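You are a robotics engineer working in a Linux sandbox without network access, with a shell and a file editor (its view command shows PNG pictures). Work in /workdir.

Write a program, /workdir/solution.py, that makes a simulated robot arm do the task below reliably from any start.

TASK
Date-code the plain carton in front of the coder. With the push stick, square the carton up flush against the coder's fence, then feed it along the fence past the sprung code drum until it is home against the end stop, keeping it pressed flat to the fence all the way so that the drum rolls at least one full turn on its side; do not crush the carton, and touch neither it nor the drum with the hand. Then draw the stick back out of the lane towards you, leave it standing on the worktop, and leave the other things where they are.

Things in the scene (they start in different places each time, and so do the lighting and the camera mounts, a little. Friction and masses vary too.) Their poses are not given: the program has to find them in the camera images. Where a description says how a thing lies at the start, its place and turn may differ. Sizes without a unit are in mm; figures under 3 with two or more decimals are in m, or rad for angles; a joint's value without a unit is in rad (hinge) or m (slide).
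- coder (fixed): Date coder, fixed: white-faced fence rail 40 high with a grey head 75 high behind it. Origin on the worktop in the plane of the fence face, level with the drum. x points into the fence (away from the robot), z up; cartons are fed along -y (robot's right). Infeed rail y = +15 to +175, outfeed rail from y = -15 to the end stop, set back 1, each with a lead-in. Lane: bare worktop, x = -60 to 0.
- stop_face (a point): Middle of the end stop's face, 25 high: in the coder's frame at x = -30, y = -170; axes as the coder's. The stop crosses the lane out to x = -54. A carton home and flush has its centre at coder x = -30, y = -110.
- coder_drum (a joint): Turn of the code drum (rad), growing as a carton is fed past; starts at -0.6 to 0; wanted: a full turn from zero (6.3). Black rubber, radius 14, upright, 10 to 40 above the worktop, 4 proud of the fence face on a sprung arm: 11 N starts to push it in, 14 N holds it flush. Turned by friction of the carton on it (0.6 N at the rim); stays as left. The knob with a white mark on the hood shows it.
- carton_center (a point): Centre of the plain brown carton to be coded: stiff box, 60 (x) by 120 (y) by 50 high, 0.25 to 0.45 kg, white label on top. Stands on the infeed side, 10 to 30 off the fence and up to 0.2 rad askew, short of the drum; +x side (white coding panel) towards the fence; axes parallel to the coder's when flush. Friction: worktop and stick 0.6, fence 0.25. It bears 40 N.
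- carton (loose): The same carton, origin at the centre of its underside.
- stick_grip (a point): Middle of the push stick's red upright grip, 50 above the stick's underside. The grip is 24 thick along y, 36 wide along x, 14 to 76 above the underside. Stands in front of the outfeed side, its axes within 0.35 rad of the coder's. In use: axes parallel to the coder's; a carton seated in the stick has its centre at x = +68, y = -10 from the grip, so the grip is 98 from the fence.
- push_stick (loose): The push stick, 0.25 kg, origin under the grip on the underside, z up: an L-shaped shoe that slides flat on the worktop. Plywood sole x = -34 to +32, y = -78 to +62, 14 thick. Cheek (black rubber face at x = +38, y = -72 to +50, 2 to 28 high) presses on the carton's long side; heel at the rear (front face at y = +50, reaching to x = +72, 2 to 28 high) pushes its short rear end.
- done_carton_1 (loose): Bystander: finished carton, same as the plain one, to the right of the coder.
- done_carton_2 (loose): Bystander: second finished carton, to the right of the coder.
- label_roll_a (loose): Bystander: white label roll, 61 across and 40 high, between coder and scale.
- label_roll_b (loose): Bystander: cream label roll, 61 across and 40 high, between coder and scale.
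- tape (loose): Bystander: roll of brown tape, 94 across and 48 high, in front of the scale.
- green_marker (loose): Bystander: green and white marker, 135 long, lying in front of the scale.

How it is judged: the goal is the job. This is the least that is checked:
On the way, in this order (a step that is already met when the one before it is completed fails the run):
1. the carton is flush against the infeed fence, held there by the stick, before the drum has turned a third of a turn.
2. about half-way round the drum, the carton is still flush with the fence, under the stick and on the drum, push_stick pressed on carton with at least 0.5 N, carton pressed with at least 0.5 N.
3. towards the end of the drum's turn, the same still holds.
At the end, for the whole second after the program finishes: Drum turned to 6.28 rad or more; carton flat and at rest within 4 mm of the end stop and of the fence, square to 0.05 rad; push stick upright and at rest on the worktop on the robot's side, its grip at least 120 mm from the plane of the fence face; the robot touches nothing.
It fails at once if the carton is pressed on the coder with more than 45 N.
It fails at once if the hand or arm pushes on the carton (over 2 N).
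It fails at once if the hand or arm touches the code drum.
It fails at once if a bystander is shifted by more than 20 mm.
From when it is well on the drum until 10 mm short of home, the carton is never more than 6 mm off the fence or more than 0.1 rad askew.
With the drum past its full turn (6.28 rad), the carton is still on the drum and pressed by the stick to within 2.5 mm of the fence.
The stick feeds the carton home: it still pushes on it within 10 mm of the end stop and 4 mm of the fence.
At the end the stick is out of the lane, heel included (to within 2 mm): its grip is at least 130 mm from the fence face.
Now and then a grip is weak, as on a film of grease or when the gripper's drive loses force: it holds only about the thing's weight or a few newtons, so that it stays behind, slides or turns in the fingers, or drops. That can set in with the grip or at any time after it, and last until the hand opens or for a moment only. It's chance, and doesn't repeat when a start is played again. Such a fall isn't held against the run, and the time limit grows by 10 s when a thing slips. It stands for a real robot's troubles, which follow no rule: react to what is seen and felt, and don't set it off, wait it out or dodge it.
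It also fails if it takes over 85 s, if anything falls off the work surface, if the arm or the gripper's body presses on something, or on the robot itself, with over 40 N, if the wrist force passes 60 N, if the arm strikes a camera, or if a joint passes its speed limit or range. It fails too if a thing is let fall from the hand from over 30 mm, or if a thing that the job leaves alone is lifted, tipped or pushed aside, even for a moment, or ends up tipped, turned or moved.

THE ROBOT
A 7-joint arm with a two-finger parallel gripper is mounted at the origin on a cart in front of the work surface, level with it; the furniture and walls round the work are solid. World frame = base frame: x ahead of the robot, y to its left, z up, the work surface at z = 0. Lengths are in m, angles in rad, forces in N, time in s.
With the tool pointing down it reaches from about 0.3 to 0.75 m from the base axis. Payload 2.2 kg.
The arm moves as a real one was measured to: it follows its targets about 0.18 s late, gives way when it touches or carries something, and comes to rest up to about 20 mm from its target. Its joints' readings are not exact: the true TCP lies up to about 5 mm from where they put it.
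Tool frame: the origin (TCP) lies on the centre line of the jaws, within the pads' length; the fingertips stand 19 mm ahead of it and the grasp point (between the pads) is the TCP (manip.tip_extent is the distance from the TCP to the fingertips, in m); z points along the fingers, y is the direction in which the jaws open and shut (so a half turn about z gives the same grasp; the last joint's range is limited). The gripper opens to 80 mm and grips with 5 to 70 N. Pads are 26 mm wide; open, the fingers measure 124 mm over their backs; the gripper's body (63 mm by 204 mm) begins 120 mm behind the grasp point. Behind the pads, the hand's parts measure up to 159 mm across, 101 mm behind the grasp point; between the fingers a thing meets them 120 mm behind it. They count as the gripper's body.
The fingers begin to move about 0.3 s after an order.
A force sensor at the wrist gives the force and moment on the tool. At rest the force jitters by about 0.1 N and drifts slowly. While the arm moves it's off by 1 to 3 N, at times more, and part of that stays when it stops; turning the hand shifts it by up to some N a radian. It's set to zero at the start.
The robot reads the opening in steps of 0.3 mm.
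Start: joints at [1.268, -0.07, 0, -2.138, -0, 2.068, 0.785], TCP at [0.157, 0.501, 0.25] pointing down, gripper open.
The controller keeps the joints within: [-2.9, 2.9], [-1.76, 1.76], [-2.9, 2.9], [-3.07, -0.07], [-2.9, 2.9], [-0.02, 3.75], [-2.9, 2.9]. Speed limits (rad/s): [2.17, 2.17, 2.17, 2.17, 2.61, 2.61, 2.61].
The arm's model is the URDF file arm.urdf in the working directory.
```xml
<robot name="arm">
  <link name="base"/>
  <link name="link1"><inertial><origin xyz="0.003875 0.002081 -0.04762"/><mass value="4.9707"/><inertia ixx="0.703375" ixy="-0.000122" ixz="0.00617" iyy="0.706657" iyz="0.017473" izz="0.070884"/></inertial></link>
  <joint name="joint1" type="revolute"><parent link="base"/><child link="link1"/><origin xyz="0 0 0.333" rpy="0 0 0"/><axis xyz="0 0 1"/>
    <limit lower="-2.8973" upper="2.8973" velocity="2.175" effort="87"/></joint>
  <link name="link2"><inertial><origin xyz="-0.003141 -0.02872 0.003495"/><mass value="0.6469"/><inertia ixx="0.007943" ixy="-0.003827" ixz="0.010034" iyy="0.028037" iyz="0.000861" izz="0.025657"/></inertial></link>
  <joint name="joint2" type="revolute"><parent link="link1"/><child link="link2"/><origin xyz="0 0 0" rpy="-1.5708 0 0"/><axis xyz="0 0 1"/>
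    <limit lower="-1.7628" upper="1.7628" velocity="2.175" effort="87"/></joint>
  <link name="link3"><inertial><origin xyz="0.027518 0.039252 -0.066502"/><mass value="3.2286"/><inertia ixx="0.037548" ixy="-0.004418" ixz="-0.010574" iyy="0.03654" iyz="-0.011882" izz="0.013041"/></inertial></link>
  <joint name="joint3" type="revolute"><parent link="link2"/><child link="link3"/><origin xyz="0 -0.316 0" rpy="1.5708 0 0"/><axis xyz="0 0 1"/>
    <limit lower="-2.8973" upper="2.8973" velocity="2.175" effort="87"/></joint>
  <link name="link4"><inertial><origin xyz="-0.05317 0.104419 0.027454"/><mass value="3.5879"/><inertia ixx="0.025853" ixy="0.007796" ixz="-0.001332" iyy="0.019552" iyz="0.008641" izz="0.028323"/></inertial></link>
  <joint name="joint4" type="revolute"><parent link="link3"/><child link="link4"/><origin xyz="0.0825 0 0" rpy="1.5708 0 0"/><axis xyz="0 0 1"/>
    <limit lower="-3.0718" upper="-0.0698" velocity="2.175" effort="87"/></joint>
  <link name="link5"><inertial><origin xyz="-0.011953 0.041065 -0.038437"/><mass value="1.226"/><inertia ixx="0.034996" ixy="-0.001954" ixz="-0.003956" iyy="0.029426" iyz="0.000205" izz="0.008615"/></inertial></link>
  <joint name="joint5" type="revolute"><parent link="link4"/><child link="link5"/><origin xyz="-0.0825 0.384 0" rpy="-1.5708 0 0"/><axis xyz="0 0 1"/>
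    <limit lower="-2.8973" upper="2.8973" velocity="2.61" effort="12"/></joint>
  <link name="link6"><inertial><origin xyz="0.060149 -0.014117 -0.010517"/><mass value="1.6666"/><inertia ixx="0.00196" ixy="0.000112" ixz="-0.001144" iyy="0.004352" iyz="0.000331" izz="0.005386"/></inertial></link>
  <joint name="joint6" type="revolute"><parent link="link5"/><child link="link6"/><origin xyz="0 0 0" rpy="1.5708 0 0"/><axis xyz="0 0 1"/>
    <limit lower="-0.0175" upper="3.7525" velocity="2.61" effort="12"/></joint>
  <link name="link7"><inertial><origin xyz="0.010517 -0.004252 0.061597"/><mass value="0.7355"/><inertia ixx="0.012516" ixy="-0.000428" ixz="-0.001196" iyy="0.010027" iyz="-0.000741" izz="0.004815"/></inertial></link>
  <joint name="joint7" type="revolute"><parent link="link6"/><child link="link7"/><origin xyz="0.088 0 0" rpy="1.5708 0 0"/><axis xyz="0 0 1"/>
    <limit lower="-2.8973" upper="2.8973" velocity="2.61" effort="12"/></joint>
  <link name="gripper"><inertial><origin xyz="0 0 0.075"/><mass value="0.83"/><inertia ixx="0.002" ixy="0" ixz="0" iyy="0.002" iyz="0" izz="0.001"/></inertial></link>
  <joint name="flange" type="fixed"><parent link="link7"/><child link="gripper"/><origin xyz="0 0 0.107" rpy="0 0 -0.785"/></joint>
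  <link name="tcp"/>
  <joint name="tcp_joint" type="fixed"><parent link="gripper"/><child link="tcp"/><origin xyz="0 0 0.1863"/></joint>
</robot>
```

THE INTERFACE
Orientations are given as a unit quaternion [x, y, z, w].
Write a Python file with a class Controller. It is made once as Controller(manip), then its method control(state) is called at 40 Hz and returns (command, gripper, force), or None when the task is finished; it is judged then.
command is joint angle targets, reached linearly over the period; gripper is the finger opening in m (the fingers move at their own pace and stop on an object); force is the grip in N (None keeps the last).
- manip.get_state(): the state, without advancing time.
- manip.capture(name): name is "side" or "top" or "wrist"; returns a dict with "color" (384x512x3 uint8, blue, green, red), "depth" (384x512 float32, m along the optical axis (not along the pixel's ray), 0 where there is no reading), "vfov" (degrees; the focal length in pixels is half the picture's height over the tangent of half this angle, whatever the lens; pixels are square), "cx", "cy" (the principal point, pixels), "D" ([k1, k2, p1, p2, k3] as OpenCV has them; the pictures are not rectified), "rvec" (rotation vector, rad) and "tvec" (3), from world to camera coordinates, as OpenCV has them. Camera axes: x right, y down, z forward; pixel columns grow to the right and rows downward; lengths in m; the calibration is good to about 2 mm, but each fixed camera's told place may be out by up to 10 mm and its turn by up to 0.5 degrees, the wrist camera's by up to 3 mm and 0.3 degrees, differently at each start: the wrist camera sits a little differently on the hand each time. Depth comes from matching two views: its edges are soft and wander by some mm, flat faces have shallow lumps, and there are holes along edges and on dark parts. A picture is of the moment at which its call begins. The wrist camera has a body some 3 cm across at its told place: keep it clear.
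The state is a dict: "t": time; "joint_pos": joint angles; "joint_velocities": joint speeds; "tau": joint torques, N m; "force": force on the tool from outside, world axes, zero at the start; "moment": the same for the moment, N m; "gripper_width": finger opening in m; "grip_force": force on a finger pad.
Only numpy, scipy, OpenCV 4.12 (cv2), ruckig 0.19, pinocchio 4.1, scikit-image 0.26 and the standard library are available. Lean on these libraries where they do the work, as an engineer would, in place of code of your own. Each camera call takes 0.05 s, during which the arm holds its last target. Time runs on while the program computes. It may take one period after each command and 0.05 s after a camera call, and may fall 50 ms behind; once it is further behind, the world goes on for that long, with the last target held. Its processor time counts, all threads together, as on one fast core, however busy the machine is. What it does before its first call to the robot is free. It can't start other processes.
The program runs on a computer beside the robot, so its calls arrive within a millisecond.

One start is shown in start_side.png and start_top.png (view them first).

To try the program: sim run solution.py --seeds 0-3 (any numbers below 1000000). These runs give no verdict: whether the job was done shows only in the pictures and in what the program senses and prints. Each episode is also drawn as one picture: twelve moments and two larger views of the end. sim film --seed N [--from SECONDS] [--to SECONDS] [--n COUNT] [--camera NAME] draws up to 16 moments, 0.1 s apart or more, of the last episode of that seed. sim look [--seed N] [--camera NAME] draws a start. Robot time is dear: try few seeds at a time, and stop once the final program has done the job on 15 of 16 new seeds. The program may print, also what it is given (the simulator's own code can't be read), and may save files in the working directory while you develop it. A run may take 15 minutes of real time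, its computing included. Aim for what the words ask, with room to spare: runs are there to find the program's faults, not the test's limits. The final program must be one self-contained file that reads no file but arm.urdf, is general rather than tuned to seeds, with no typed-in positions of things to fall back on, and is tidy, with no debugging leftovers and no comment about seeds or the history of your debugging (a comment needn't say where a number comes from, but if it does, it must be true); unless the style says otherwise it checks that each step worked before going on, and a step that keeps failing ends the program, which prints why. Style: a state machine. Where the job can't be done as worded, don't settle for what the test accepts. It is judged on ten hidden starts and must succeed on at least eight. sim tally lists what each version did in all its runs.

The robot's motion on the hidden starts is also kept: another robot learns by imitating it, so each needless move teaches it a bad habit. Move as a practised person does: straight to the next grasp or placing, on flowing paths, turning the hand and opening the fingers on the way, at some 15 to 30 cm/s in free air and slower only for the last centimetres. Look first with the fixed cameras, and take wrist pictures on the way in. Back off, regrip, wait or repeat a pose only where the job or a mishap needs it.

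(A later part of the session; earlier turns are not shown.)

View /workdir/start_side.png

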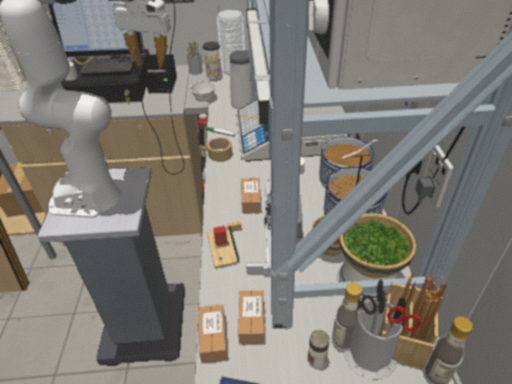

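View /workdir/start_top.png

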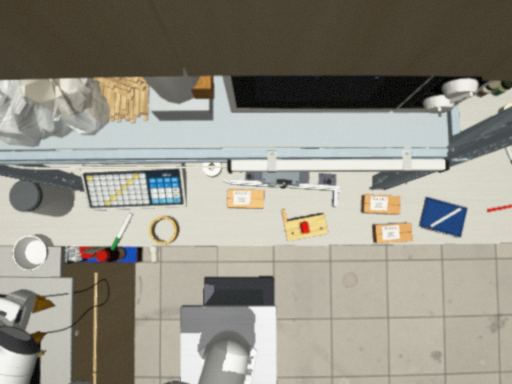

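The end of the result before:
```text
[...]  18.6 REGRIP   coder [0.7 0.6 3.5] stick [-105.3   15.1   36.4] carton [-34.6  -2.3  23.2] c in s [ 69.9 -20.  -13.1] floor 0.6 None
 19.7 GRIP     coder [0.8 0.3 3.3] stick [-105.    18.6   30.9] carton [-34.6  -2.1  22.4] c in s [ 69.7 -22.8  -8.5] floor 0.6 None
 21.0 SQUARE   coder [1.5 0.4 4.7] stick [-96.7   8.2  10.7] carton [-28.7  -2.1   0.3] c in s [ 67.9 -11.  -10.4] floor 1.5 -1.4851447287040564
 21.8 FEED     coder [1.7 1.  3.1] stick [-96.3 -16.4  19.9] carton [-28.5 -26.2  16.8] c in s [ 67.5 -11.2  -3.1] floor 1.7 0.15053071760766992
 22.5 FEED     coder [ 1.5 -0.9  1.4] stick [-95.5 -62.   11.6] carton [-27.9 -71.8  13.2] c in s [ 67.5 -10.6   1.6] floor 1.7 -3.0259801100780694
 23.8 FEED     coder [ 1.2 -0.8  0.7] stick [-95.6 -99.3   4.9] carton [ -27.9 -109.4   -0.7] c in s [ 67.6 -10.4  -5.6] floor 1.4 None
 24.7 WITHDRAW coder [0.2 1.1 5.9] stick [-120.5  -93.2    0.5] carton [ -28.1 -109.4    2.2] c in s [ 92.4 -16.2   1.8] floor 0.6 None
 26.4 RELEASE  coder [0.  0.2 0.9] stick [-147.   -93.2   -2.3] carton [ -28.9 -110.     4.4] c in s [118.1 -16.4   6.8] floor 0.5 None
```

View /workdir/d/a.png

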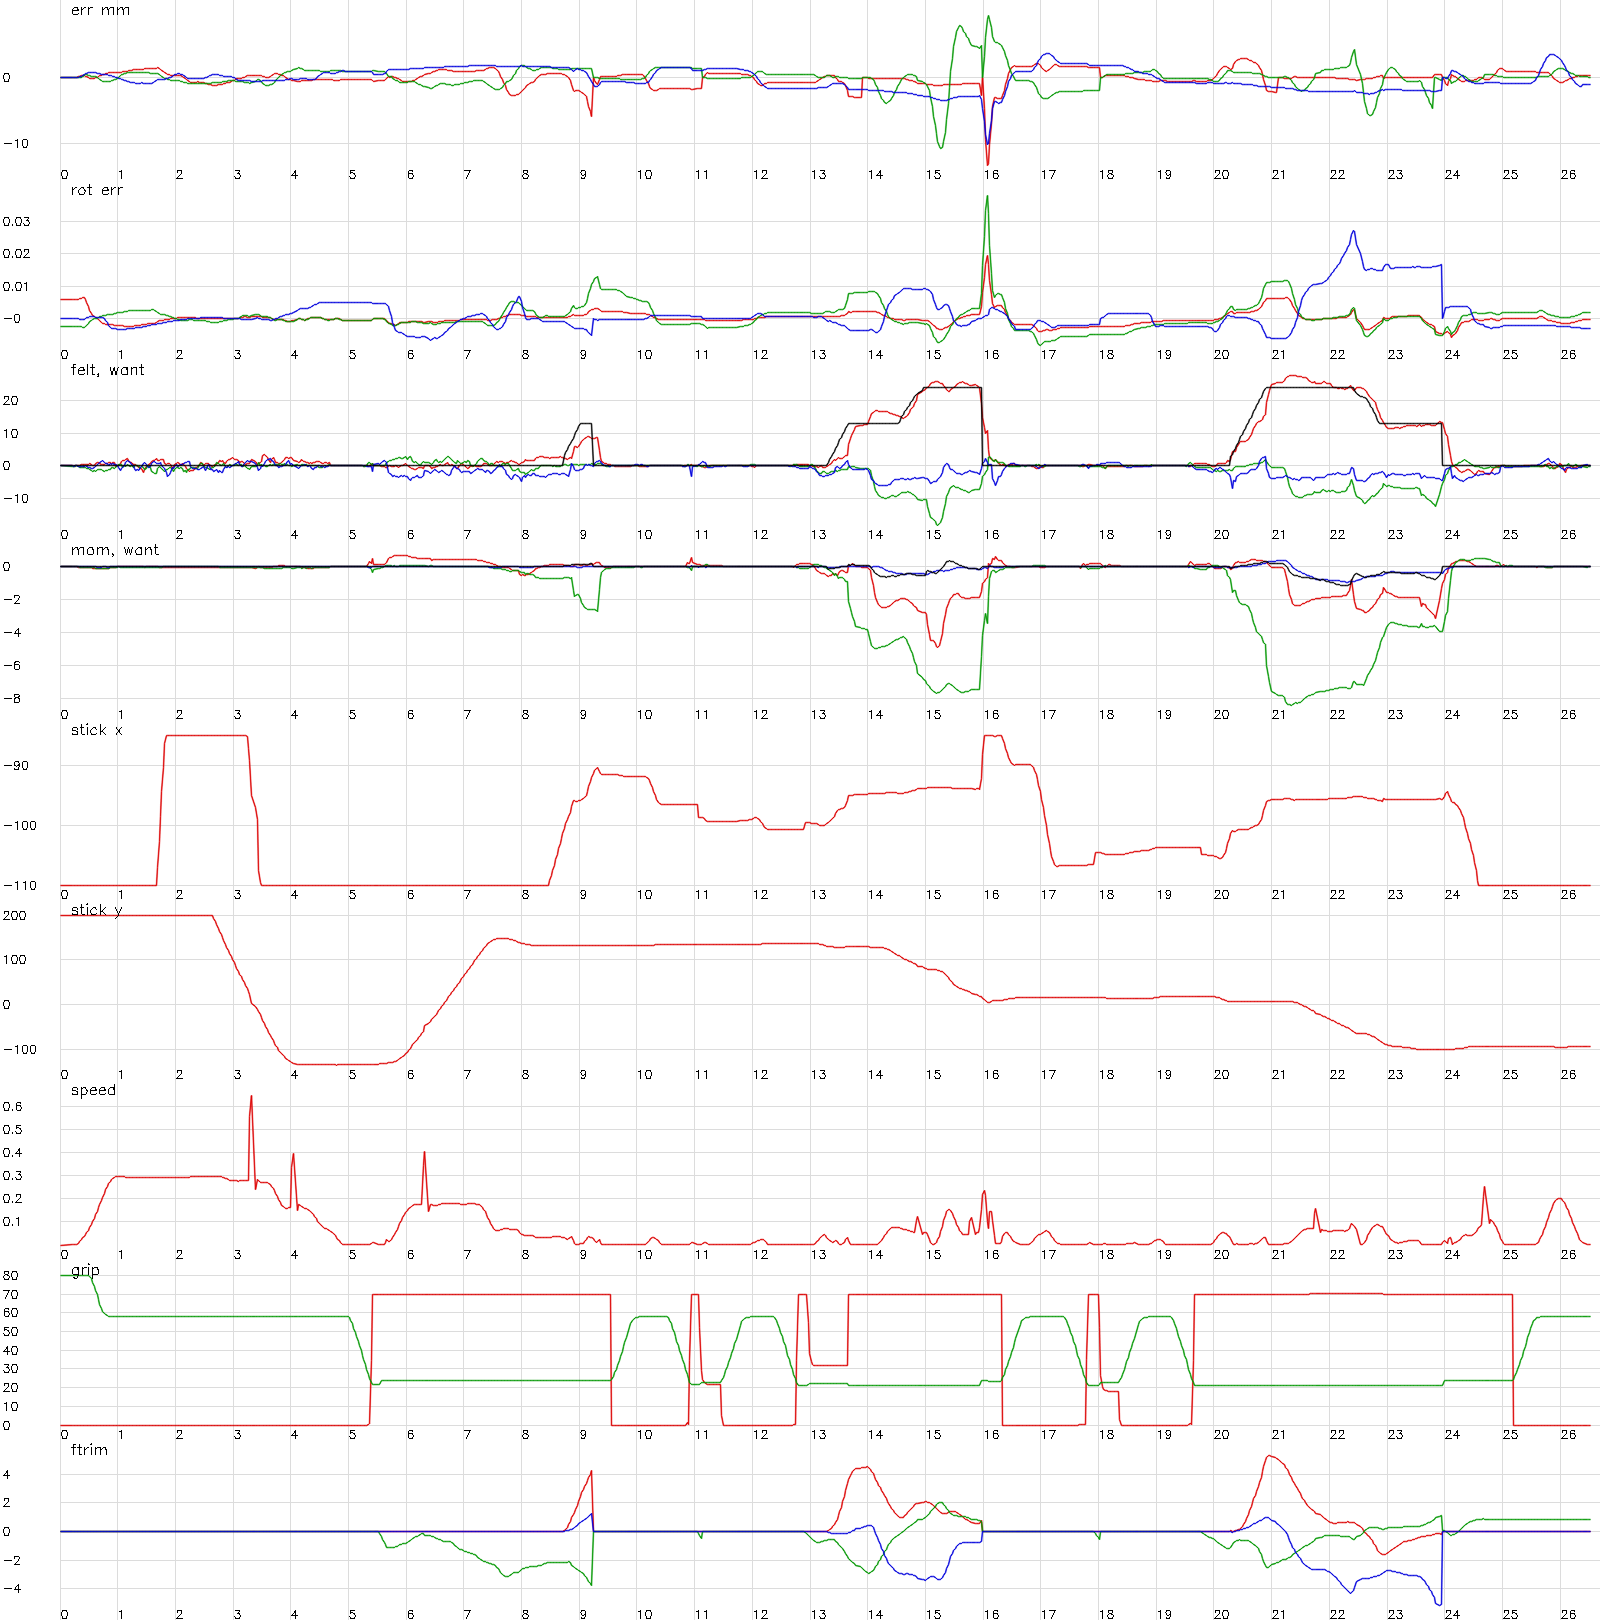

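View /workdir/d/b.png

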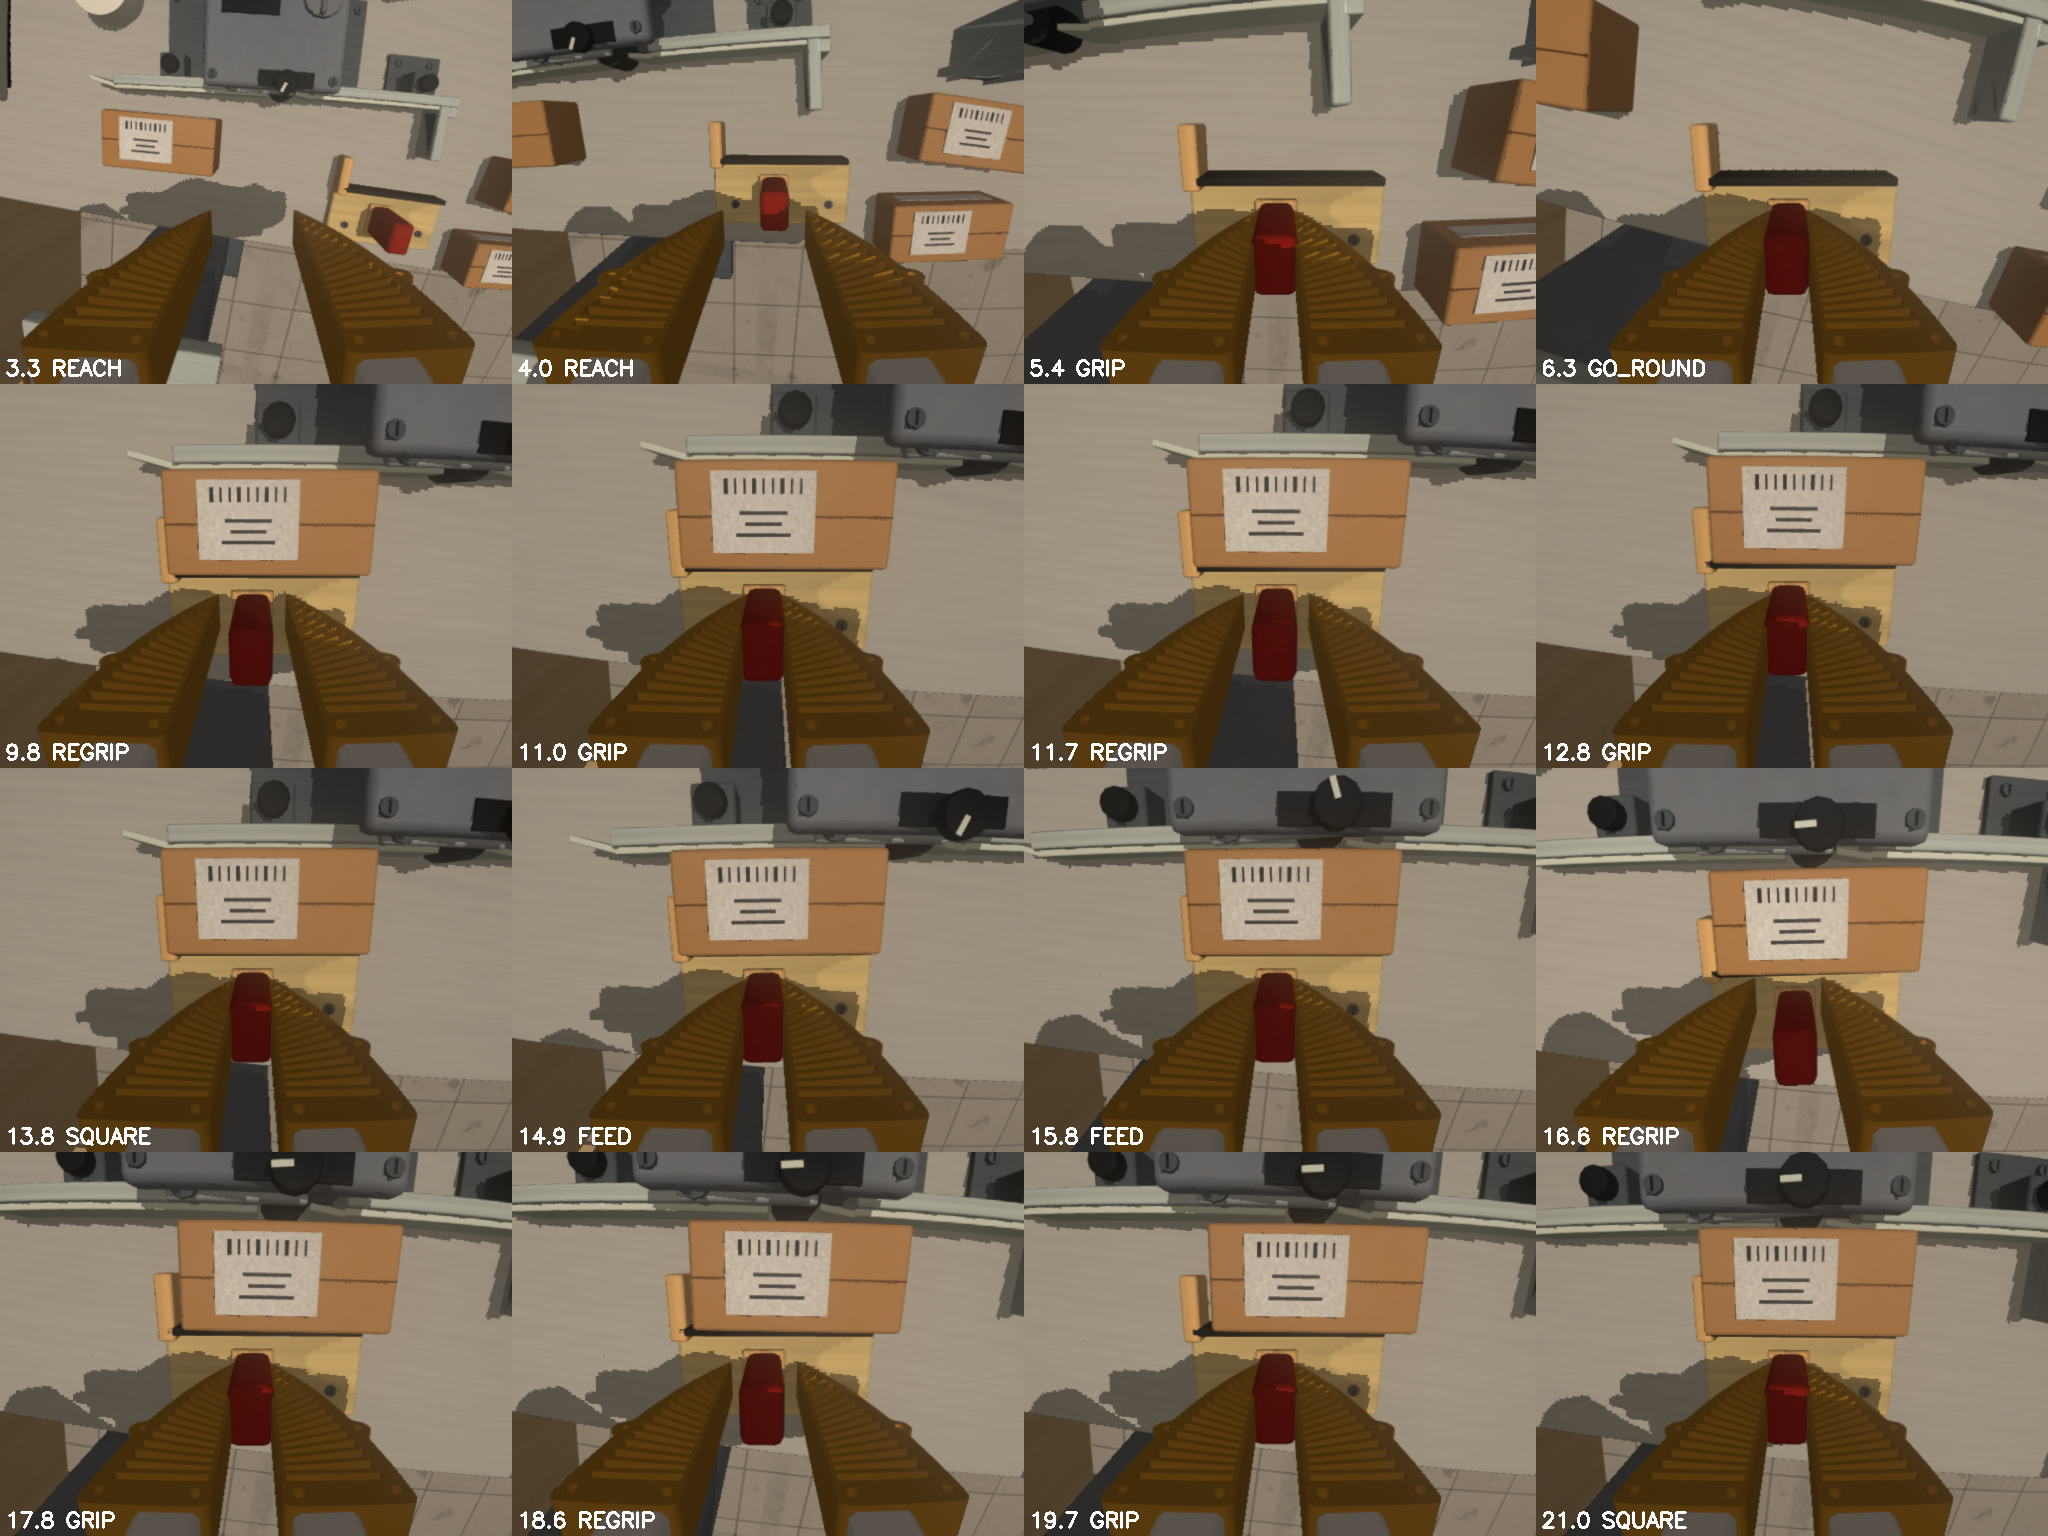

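```bash
cd /workdir; python3 - <<'E'
import pickle,numpy as np
np.set_printoptions(precision=2,suppress=True,linewidth=190)
log,im=pickle.load(open('d/r_5327_1746.pkl','rb'))
for a,b in((5.3,5.7),(10.8,11.5),(12.65,13.1),(13.5,13.7),(17.7,18.1),(19.5,19.9),(15.85,16.5)):
    print()
    for l in log:
        if a<l['t']<b: print('%.3f %-8s %.1f %.2f'%(l['t'],l['step'],l['grip_force'],l['gripper_width']*1e3),l['felt'],l['stick']*1e3,'%.1f'%(l['hand'][2]*1e3))
E
```

```text

5.317 GRIP     0.0 29.81 [-0.01  0.03 -0.07 -0.   -0.   -0.  ] [-133.17 -133.86  -71.8 ] 39.7
5.342 GRIP     0.1 27.22 [-0.26  0.91 -0.12  0.23  0.04 -0.04] [-133.17 -133.86  -71.8 ] 39.7
5.367 GRIP     0.5 24.95 [ 0.15  1.15 -0.09  0.33 -0.07 -0.03] [-133.17 -133.86  -71.8 ] 39.7
5.392 GRIP     34.8 22.68 [ 0.58  0.42 -0.05  0.23 -0.17 -0.05] [-133.15 -133.83  -71.74] 39.7
5.417 GRIP     69.9 21.71 [ 0.69  0.74 -1.63  0.51 -0.32  0.04] [-133.03 -133.88  -71.57] 39.9
5.442 GRIP     70.0 21.71 [ 0.25  0.06  0.56  0.13 -0.14  0.02] [-132.88 -133.93  -71.44] 40.2
5.517 GRIP     70.0 21.71 [ 0.21  0.13  0.66  0.13 -0.11  0.01] [-132.92 -133.86  -71.39] 40.2
5.542 GO_ROUND 70.0 21.71 [ 0.07  0.01  0.5   0.13 -0.11  0.01] [-132.36 -130.41  -69.37] 40.2
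5.567 GO_ROUND 70.0 23.65 [-0.25  0.07  1.11  0.13 -0.04 -0.  ] [-132.36 -130.4   -69.35] 40.2
5.592 GO_ROUND 70.0 23.65 [-0.11  0.09  1.48  0.12 -0.03  0.  ] [-132.4  -130.36  -69.36] 40.1
5.617 GO_ROUND 70.0 23.65 [-0.07  0.16  1.58  0.12 -0.01  0.  ] [-132.41 -130.35  -69.35] 40.1
5.642 GO_ROUND 70.0 23.65 [-0.42  0.46  1.39  0.19  0.06  0.  ] [-132.51 -130.22  -69.31] 40.0
5.667 GO_ROUND 70.0 23.65 [-0.46  0.93  1.03  0.28  0.09  0.  ] [-132.73 -129.93  -68.9 ] 39.8
5.692 GO_ROUND 70.0 23.65 [-0.17  1.41 -1.96  0.49  0.1   0.  ] [-133.04 -129.44  -67.69] 39.4

10.817 GRIP     0.0 32.40 [ 0.01 -0.07 -0.04  0.01  0.   -0.  ] [-96.62 133.82   7.64] 39.2
10.842 GRIP     0.0 29.81 [ 0.03 -0.08 -0.06  0.    0.   -0.  ] [-96.62 133.83   7.64] 39.2
10.867 GRIP     1.2 27.22 [ 0.21  0.58  0.13  0.27 -0.02  0.01] [-96.62 133.82   7.63] 39.2
10.892 GRIP     0.0 24.95 [ 0.26  0.5   0.09  0.18 -0.05  0.  ] [-96.63 133.83   7.63] 39.2
10.917 GRIP     34.8 22.68 [ 0.1   0.27 -0.08  0.19 -0.05 -0.02] [-96.62 133.87   7.73] 39.2
10.942 GRIP     70.0 21.71 [ 0.48  0.27 -3.1   0.54 -0.23  0.06] [-96.52 133.86   7.77] 39.3
10.967 GRIP     70.0 21.71 [ 0.11  0.07 -0.14  0.25 -0.01 -0.01] [-96.53 133.9    7.85] 39.6
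11.042 GRIP     70.0 21.71 [ 0.14 -0.04  0.01  0.15  0.01 -0.01] [-96.57 133.91   7.87] 39.6
11.067 SQUARE   70.0 21.71 [ 0.03  0.    0.45  0.16  0.03 -0.02] [-98.71 133.85  12.09] 39.6
11.092 SQUARE   52.3 21.71 [ 0.05  0.06  0.6   0.15  0.03 -0.  ] [-98.72 133.85  12.09] 39.6
11.117 SQUARE   29.4 22.68 [-0.07 -0.07  1.    0.1   0.02 -0.  ] [-98.74 133.85  12.08] 39.6
11.142 REGRIP   24.2 22.68 [-0.2  -0.13  1.3   0.07  0.03 -0.  ] [-98.8  133.87  12.08] 39.6
11.167 REGRIP   22.6 23.00 [-0.46  0.03  1.15  0.08  0.1  -0.01] [-98.96 133.91  12.08] 39.5
11.192 REGRIP   22.1 23.00 [-0.35 -0.14  0.91  0.09  0.12 -0.02] [-99.2  133.96  12.08] 39.4
11.217 REGRIP   21.9 23.00 [-0.29 -0.15 -0.35  0.1   0.16 -0.01] [-99.45 134.02  12.08] 39.2
11.242 REGRIP   21.9 23.00 [-0.06 -0.14 -0.39  0.09  0.07 -0.  ] [-99.42 134.02  12.09] 39.2
11.267 REGRIP   21.8 23.00 [ 0.04 -0.05 -0.33  0.09  0.02 -0.  ] [-99.42 134.01  12.08] 39.2
11.292 REGRIP   21.8 23.00 [ 0.01  0.06 -0.35  0.09  0.   -0.01] [-99.41 134.01  12.09] 39.2
11.317 REGRIP   21.8 23.00 [ 0.06  0.05 -0.41  0.09 -0.   -0.  ] [-99.41 134.01  12.08] 39.2
11.342 REGRIP   21.8 23.00 [ 0.16  0.09 -0.29  0.09 -0.01 -0.  ] [-99.41 134.01  12.08] 39.2
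11.367 REGRIP   21.8 23.00 [ 0.14  0.08 -0.3   0.09 -0.01 -0.  ] [-99.41 134.01  12.08] 39.2
11.392 REGRIP   21.8 23.00 [ 0.08  0.08 -0.3   0.08 -0.01 -0.  ] [-99.41 134.01  12.08] 39.2
11.417 REGRIP   21.8 23.00 [ 0.16  0.08 -0.3   0.08 -0.01 -0.  ] [-99.41 134.01  12.08] 39.2
11.442 REGRIP   21.8 23.00 [ 0.12  0.15 -0.28  0.08 -0.01  0.  ] [-99.41 134.01  12.08] 39.2
11.467 REGRIP   5.4 23.65 [-0.01  0.03 -0.15  0.05  0.01 -0.  ] [-99.41 134.01  12.08] 39.2
11.492 REGRIP   0.0 25.27 [ 0.06  0.08 -0.02  0.03  0.    0.  ] [-99.41 134.01  12.09] 39.2

12.667 GRIP     0.0 32.40 [ 0.14 -0.03  0.04 -0.01 -0.01 -0.  ] [-100.72  136.74   17.67] 42.3
12.692 GRIP     0.0 29.81 [ 0.16 -0.01 -0.14 -0.    0.    0.  ] [-100.72  136.74   17.67] 42.3
12.717 GRIP     0.0 27.22 [ 0.34  0.3  -0.23 -0.04 -0.01  0.04] [-100.72  136.73   17.64] 42.3
12.742 GRIP     0.3 24.95 [ 0.16  0.47 -0.16  0.07  0.01  0.  ] [-100.73  136.74   17.65] 42.3
12.767 GRIP     34.8 22.68 [ 0.44  0.38 -0.42  0.13 -0.04 -0.05] [-100.73  136.74   17.65] 42.3
12.792 GRIP     70.0 21.38 [ 0.53  0.14 -0.41  0.14 -0.05 -0.01] [-100.73  136.74   17.64] 42.3
12.817 GRIP     70.0 21.38 [ 0.52 -0.08 -0.74  0.17 -0.09  0.02] [-100.73  136.74   17.65] 42.3
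12.892 GRIP     70.0 21.38 [ 0.51 -0.06 -0.76  0.19 -0.1   0.03] [-100.73  136.74   17.65] 42.3
12.917 SQUARE   70.0 21.38 [ 0.59 -0.11 -0.86  0.18 -0.11  0.03] [-99.62 136.5   12.71] 42.3
12.942 SQUARE   70.0 21.38 [ 0.55 -0.09 -0.84  0.18 -0.1   0.03] [-99.62 136.5   12.71] 42.3
12.967 SQUARE   55.0 21.71 [ 0.48 -0.1  -0.72  0.19 -0.09  0.03] [-99.62 136.5   12.71] 42.3
12.992 SQUARE   38.3 22.03 [ 0.21  0.03 -0.15  0.17 -0.03  0.02] [-99.62 136.5   12.71] 42.3
13.017 SQUARE   33.8 22.36 [ 0.07  0.33 -0.46  0.16  0.04  0.01] [-99.67 136.51  12.71] 42.3
13.042 SQUARE   32.4 22.36 [-0.08  0.41 -0.69  0.16  0.08  0.01] [-99.68 136.51  12.71] 42.3
13.067 SQUARE   31.9 22.36 [-0.25  0.05 -0.86  0.06  0.12  0.  ] [-99.69 136.48  12.61] 42.3
13.092 SQUARE   31.7 22.36 [-0.32 -0.84 -1.16 -0.11  0.12 -0.01] [-99.72 136.38  12.38] 42.2

13.517 SQUARE   31.6 22.36 [ 2.39 -1.29 -0.66 -0.31 -0.67 -0.  ] [-97.35 128.67   2.07] 41.5
13.542 SQUARE   31.6 22.36 [ 2.25 -1.06 -0.38 -0.23 -0.63  0.  ] [-97.33 128.7    2.15] 41.5
13.567 SQUARE   31.6 22.36 [ 2.38 -1.05  0.01 -0.25 -0.67  0.01] [-97.23 128.69   2.18] 41.6
13.592 SQUARE   31.6 22.36 [ 2.82 -1.08  0.58 -0.31 -0.78  0.01] [-97.04 128.7    2.32] 41.7
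13.617 SQUARE   31.6 22.36 [ 3.32 -1.04  1.07 -0.32 -0.88  0.01] [-96.68 128.75   2.63] 41.8
13.642 SQUARE   31.6 22.36 [ 3.32 -1.09  1.69 -0.33 -0.92  0.02] [-95.94 128.78   3.1 ] 42.1
13.667 SQUARE   70.1 21.38 [ 6.63 -0.23  0.45  0.1  -2.12  0.04] [-95.12 128.82   3.66] 42.4
13.692 SQUARE   70.0 21.38 [ 8.32 -0.35 -0.36  0.07 -2.53  0.02] [-95.12 128.84   3.7 ] 42.4

17.717 GRIP     0.5 29.81 [-0.1   0.26  0.38  0.13 -0.01  0.01] [-106.71   15.42   43.69] 38.5
17.742 GRIP     0.4 27.22 [-0.08  0.22  0.36  0.19 -0.   -0.  ] [-106.69   15.39   43.66] 38.6
17.767 GRIP     0.1 24.95 [ 0.08  0.14  0.28  0.1  -0.01 -0.  ] [-106.67   15.38   43.66] 38.6
17.792 GRIP     34.9 22.68 [ 0.12 -0.13  0.25  0.12 -0.05 -0.01] [-106.67   15.38   43.66] 38.6
17.817 GRIP     70.0 21.38 [ 0.46 -0.44 -0.76  0.14 -0.15  0.01] [-106.65   15.37   43.66] 38.6
17.842 GRIP     70.0 21.38 [ 0.31 -0.16 -0.21  0.22 -0.13  0.02] [-106.52   15.26   43.59] 38.9
17.917 GRIP     70.0 21.38 [ 0.11 -0.11  0.16  0.19 -0.11  0.02] [-106.52   15.27   43.58] 38.9
17.942 SQUARE   70.0 21.38 [ 0.14 -0.02  0.23  0.21 -0.11  0.02] [-104.65   15.51   36.21] 38.9
17.967 SQUARE   70.0 21.38 [ 0.1  -0.05  0.3   0.2  -0.1   0.02] [-104.65   15.51   36.22] 38.9
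17.992 SQUARE   70.0 21.38 [ 0.11 -0.03  0.42  0.2  -0.1   0.02] [-104.65   15.51   36.22] 38.9
18.017 SQUARE   52.3 21.71 [ 0.29 -0.04  0.13  0.23 -0.13  0.04] [-104.65   15.51   36.22] 38.9
18.042 REGRIP   26.4 22.68 [ 0.03 -0.04  0.66  0.2  -0.05  0.03] [-104.65   15.5    36.2 ] 38.9
18.067 REGRIP   20.7 23.00 [-0.02 -0.36  0.71  0.1  -0.04  0.01] [-104.68   15.48   36.14] 38.8
18.092 REGRIP   19.0 23.00 [-0.32 -0.43  0.76  0.02  0.01 -0.  ] [-104.74   15.42   35.96] 38.8

19.517 GRIP     0.0 34.99 [-0.01 -0.06 -0.01 -0.01  0.01 -0.  ] [-103.69   18.77   30.54] 41.5
19.542 GRIP     0.0 32.40 [ 0.08  0.15 -0.01  0.    0.   -0.  ] [-103.69   18.77   30.54] 41.5
19.567 GRIP     0.1 29.81 [-0.23  0.61 -0.05  0.15  0.06 -0.04] [-103.67   18.76   30.54] 41.5
19.592 GRIP     0.9 27.22 [-0.04  1.13  0.1   0.34  0.04 -0.01] [-103.68   18.76   30.52] 41.5
19.617 GRIP     0.4 24.95 [ 0.28  0.63  0.14  0.25 -0.   -0.01] [-103.69   18.76   30.52] 41.5
19.642 GRIP     34.7 22.68 [ 0.45  0.29 -0.36  0.14 -0.01 -0.03] [-103.7    18.76   30.51] 41.4
19.667 GRIP     70.0 21.38 [ 0.64 -0.2  -0.92  0.1  -0.08  0.  ] [-103.7    18.77   30.52] 41.5
19.692 GRIP     70.0 21.38 [ 0.75 -0.35 -1.12  0.11 -0.12  0.02] [-103.69   18.76   30.52] 41.5
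19.767 GRIP     70.0 21.38 [ 0.78 -0.4  -1.04  0.12 -0.14  0.03] [-103.69   18.76   30.52] 41.5
19.792 SQUARE   70.0 21.38 [ 0.73 -0.45 -0.99  0.13 -0.14  0.03] [-104.97   18.55   30.05] 41.5
19.817 SQUARE   70.0 21.38 [ 0.76 -0.51 -1.08  0.13 -0.14  0.03] [-104.97   18.55   30.05] 41.5
19.842 SQUARE   70.0 21.38 [ 0.77 -0.46 -1.15  0.13 -0.14  0.03] [-104.97   18.55   30.05] 41.5
19.867 SQUARE   70.0 21.38 [ 0.72 -0.5  -1.13  0.13 -0.15  0.03] [-104.97   18.56   30.05] 41.5
19.892 SQUARE   70.0 21.38 [ 0.51 -0.52 -1.35  0.18 -0.06  0.02] [-105.02   18.58   30.05] 41.4

15.867 FEED     70.0 21.38 [24.88 -7.34 -2.14 -1.89 -7.45 -0.13] [-94.    23.76   0.74] 43.4
15.892 FEED     70.0 21.38 [24.72 -7.32 -2.03 -1.86 -7.45 -0.15] [-94.    22.37   0.46] 43.4
15.917 FEED     70.0 21.38 [24.45 -7.27 -2.2  -1.84 -7.46 -0.16] [-94.    20.98   0.17] 43.4
15.942 FEED     70.0 21.38 [24.14 -7.15 -2.57 -1.85 -7.45 -0.17] [-94.01  19.63   0.02] 43.4
15.967 FEED     70.0 23.65 [19.06 -5.38 -0.64 -1.49 -5.48 -0.18] [-92.21  17.62  -0.03] 43.9
15.992 REGRIP   70.0 23.65 [14.93 -3.31  0.69 -0.99 -4.17 -0.1 ] [-88.28  14.83  -0.02] 45.4
16.017 REGRIP   70.0 23.65 [11.85 -2.77  1.47 -0.92 -3.29 -0.07] [-83.59  11.77  -0.24] 47.3
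16.042 REGRIP   70.0 23.65 [ 9.95 -1.94  2.17 -0.75 -2.87 -0.05] [-78.86   8.77  -0.57] 49.2
16.067 REGRIP   70.0 23.65 [10.78 -0.96  0.95 -0.65 -3.44 -0.12] [-75.     6.15  -0.37] 50.8
16.092 REGRIP   70.0 23.33 [ 5.17  2.56  0.28  0.23 -1.79 -0.03] [-75.21   5.42  -0.85] 50.6
16.117 REGRIP   70.0 23.33 [ 2.54  2.77  0.41  0.13 -0.71  0.05] [-78.11   6.04  -2.48] 49.1
16.142 REGRIP   70.0 23.33 [ 1.9   2.38  0.31  0.21 -0.3   0.04] [-81.29   7.33  -3.16] 47.1
16.167 REGRIP   70.0 23.33 [ 1.76  1.69 -3.93  0.52 -0.21  0.01] [-83.81   8.64  -3.21] 45.3
16.192 REGRIP   70.0 23.33 [ 1.71  1.32 -5.13  0.45 -0.2  -0.03] [-85.17   9.41  -3.11] 44.3
16.217 REGRIP   70.0 23.33 [ 1.83  1.86 -6.04  0.6  -0.33 -0.04] [-85.23   9.59  -2.82] 44.2
16.242 REGRIP   70.0 23.33 [ 1.25  1.14 -4.58  0.43 -0.28 -0.03] [-85.07   9.59  -2.66] 44.5
16.267 REGRIP   70.0 23.33 [ 0.82  0.91 -3.28  0.35 -0.23 -0.02] [-84.98   9.68  -2.43] 44.5
16.292 REGRIP   70.0 23.33 [ 0.35  1.06 -3.1   0.38 -0.16 -0.02] [-85.01   9.83  -2.18] 44.5
16.317 REGRIP   70.0 23.98 [ 0.1   1.17 -2.73  0.4  -0.18 -0.03] [-85.1    9.99  -1.96] 44.4
16.342 REGRIP   0.0 25.60 [ 0.36  0.94 -1.75  0.27 -0.17 -0.02] [-85.57  10.33  -1.79] 44.0
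16.367 REGRIP   0.0 27.22 [ 0.29  0.63 -0.84  0.15 -0.09 -0.01] [-86.34  10.88  -1.52] 43.4
16.392 REGRIP   0.0 29.48 [-0.06  0.25 -0.39  0.08 -0.04  0.  ] [-87.2   11.57  -1.07] 42.7
16.417 REGRIP   0.0 31.75 [ 0.23  0.13  0.07  0.04 -0.03  0.  ] [-88.06  12.33  -0.5 ] 42.0
16.442 REGRIP   0.0 34.02 [ 0.35 -0.06  0.23  0.01 -0.04  0.  ] [-88.82  13.07   0.17] 41.3
16.467 REGRIP   0.0 36.61 [ 0.45 -0.15  0.81 -0.01 -0.05  0.  ] [-89.4   13.74   0.86] 40.7
16.492 REGRIP   0.0 38.88 [ 0.59 -0.15  0.79 -0.03 -0.05  0.  ] [-89.77  14.29   1.52] 40.3
```

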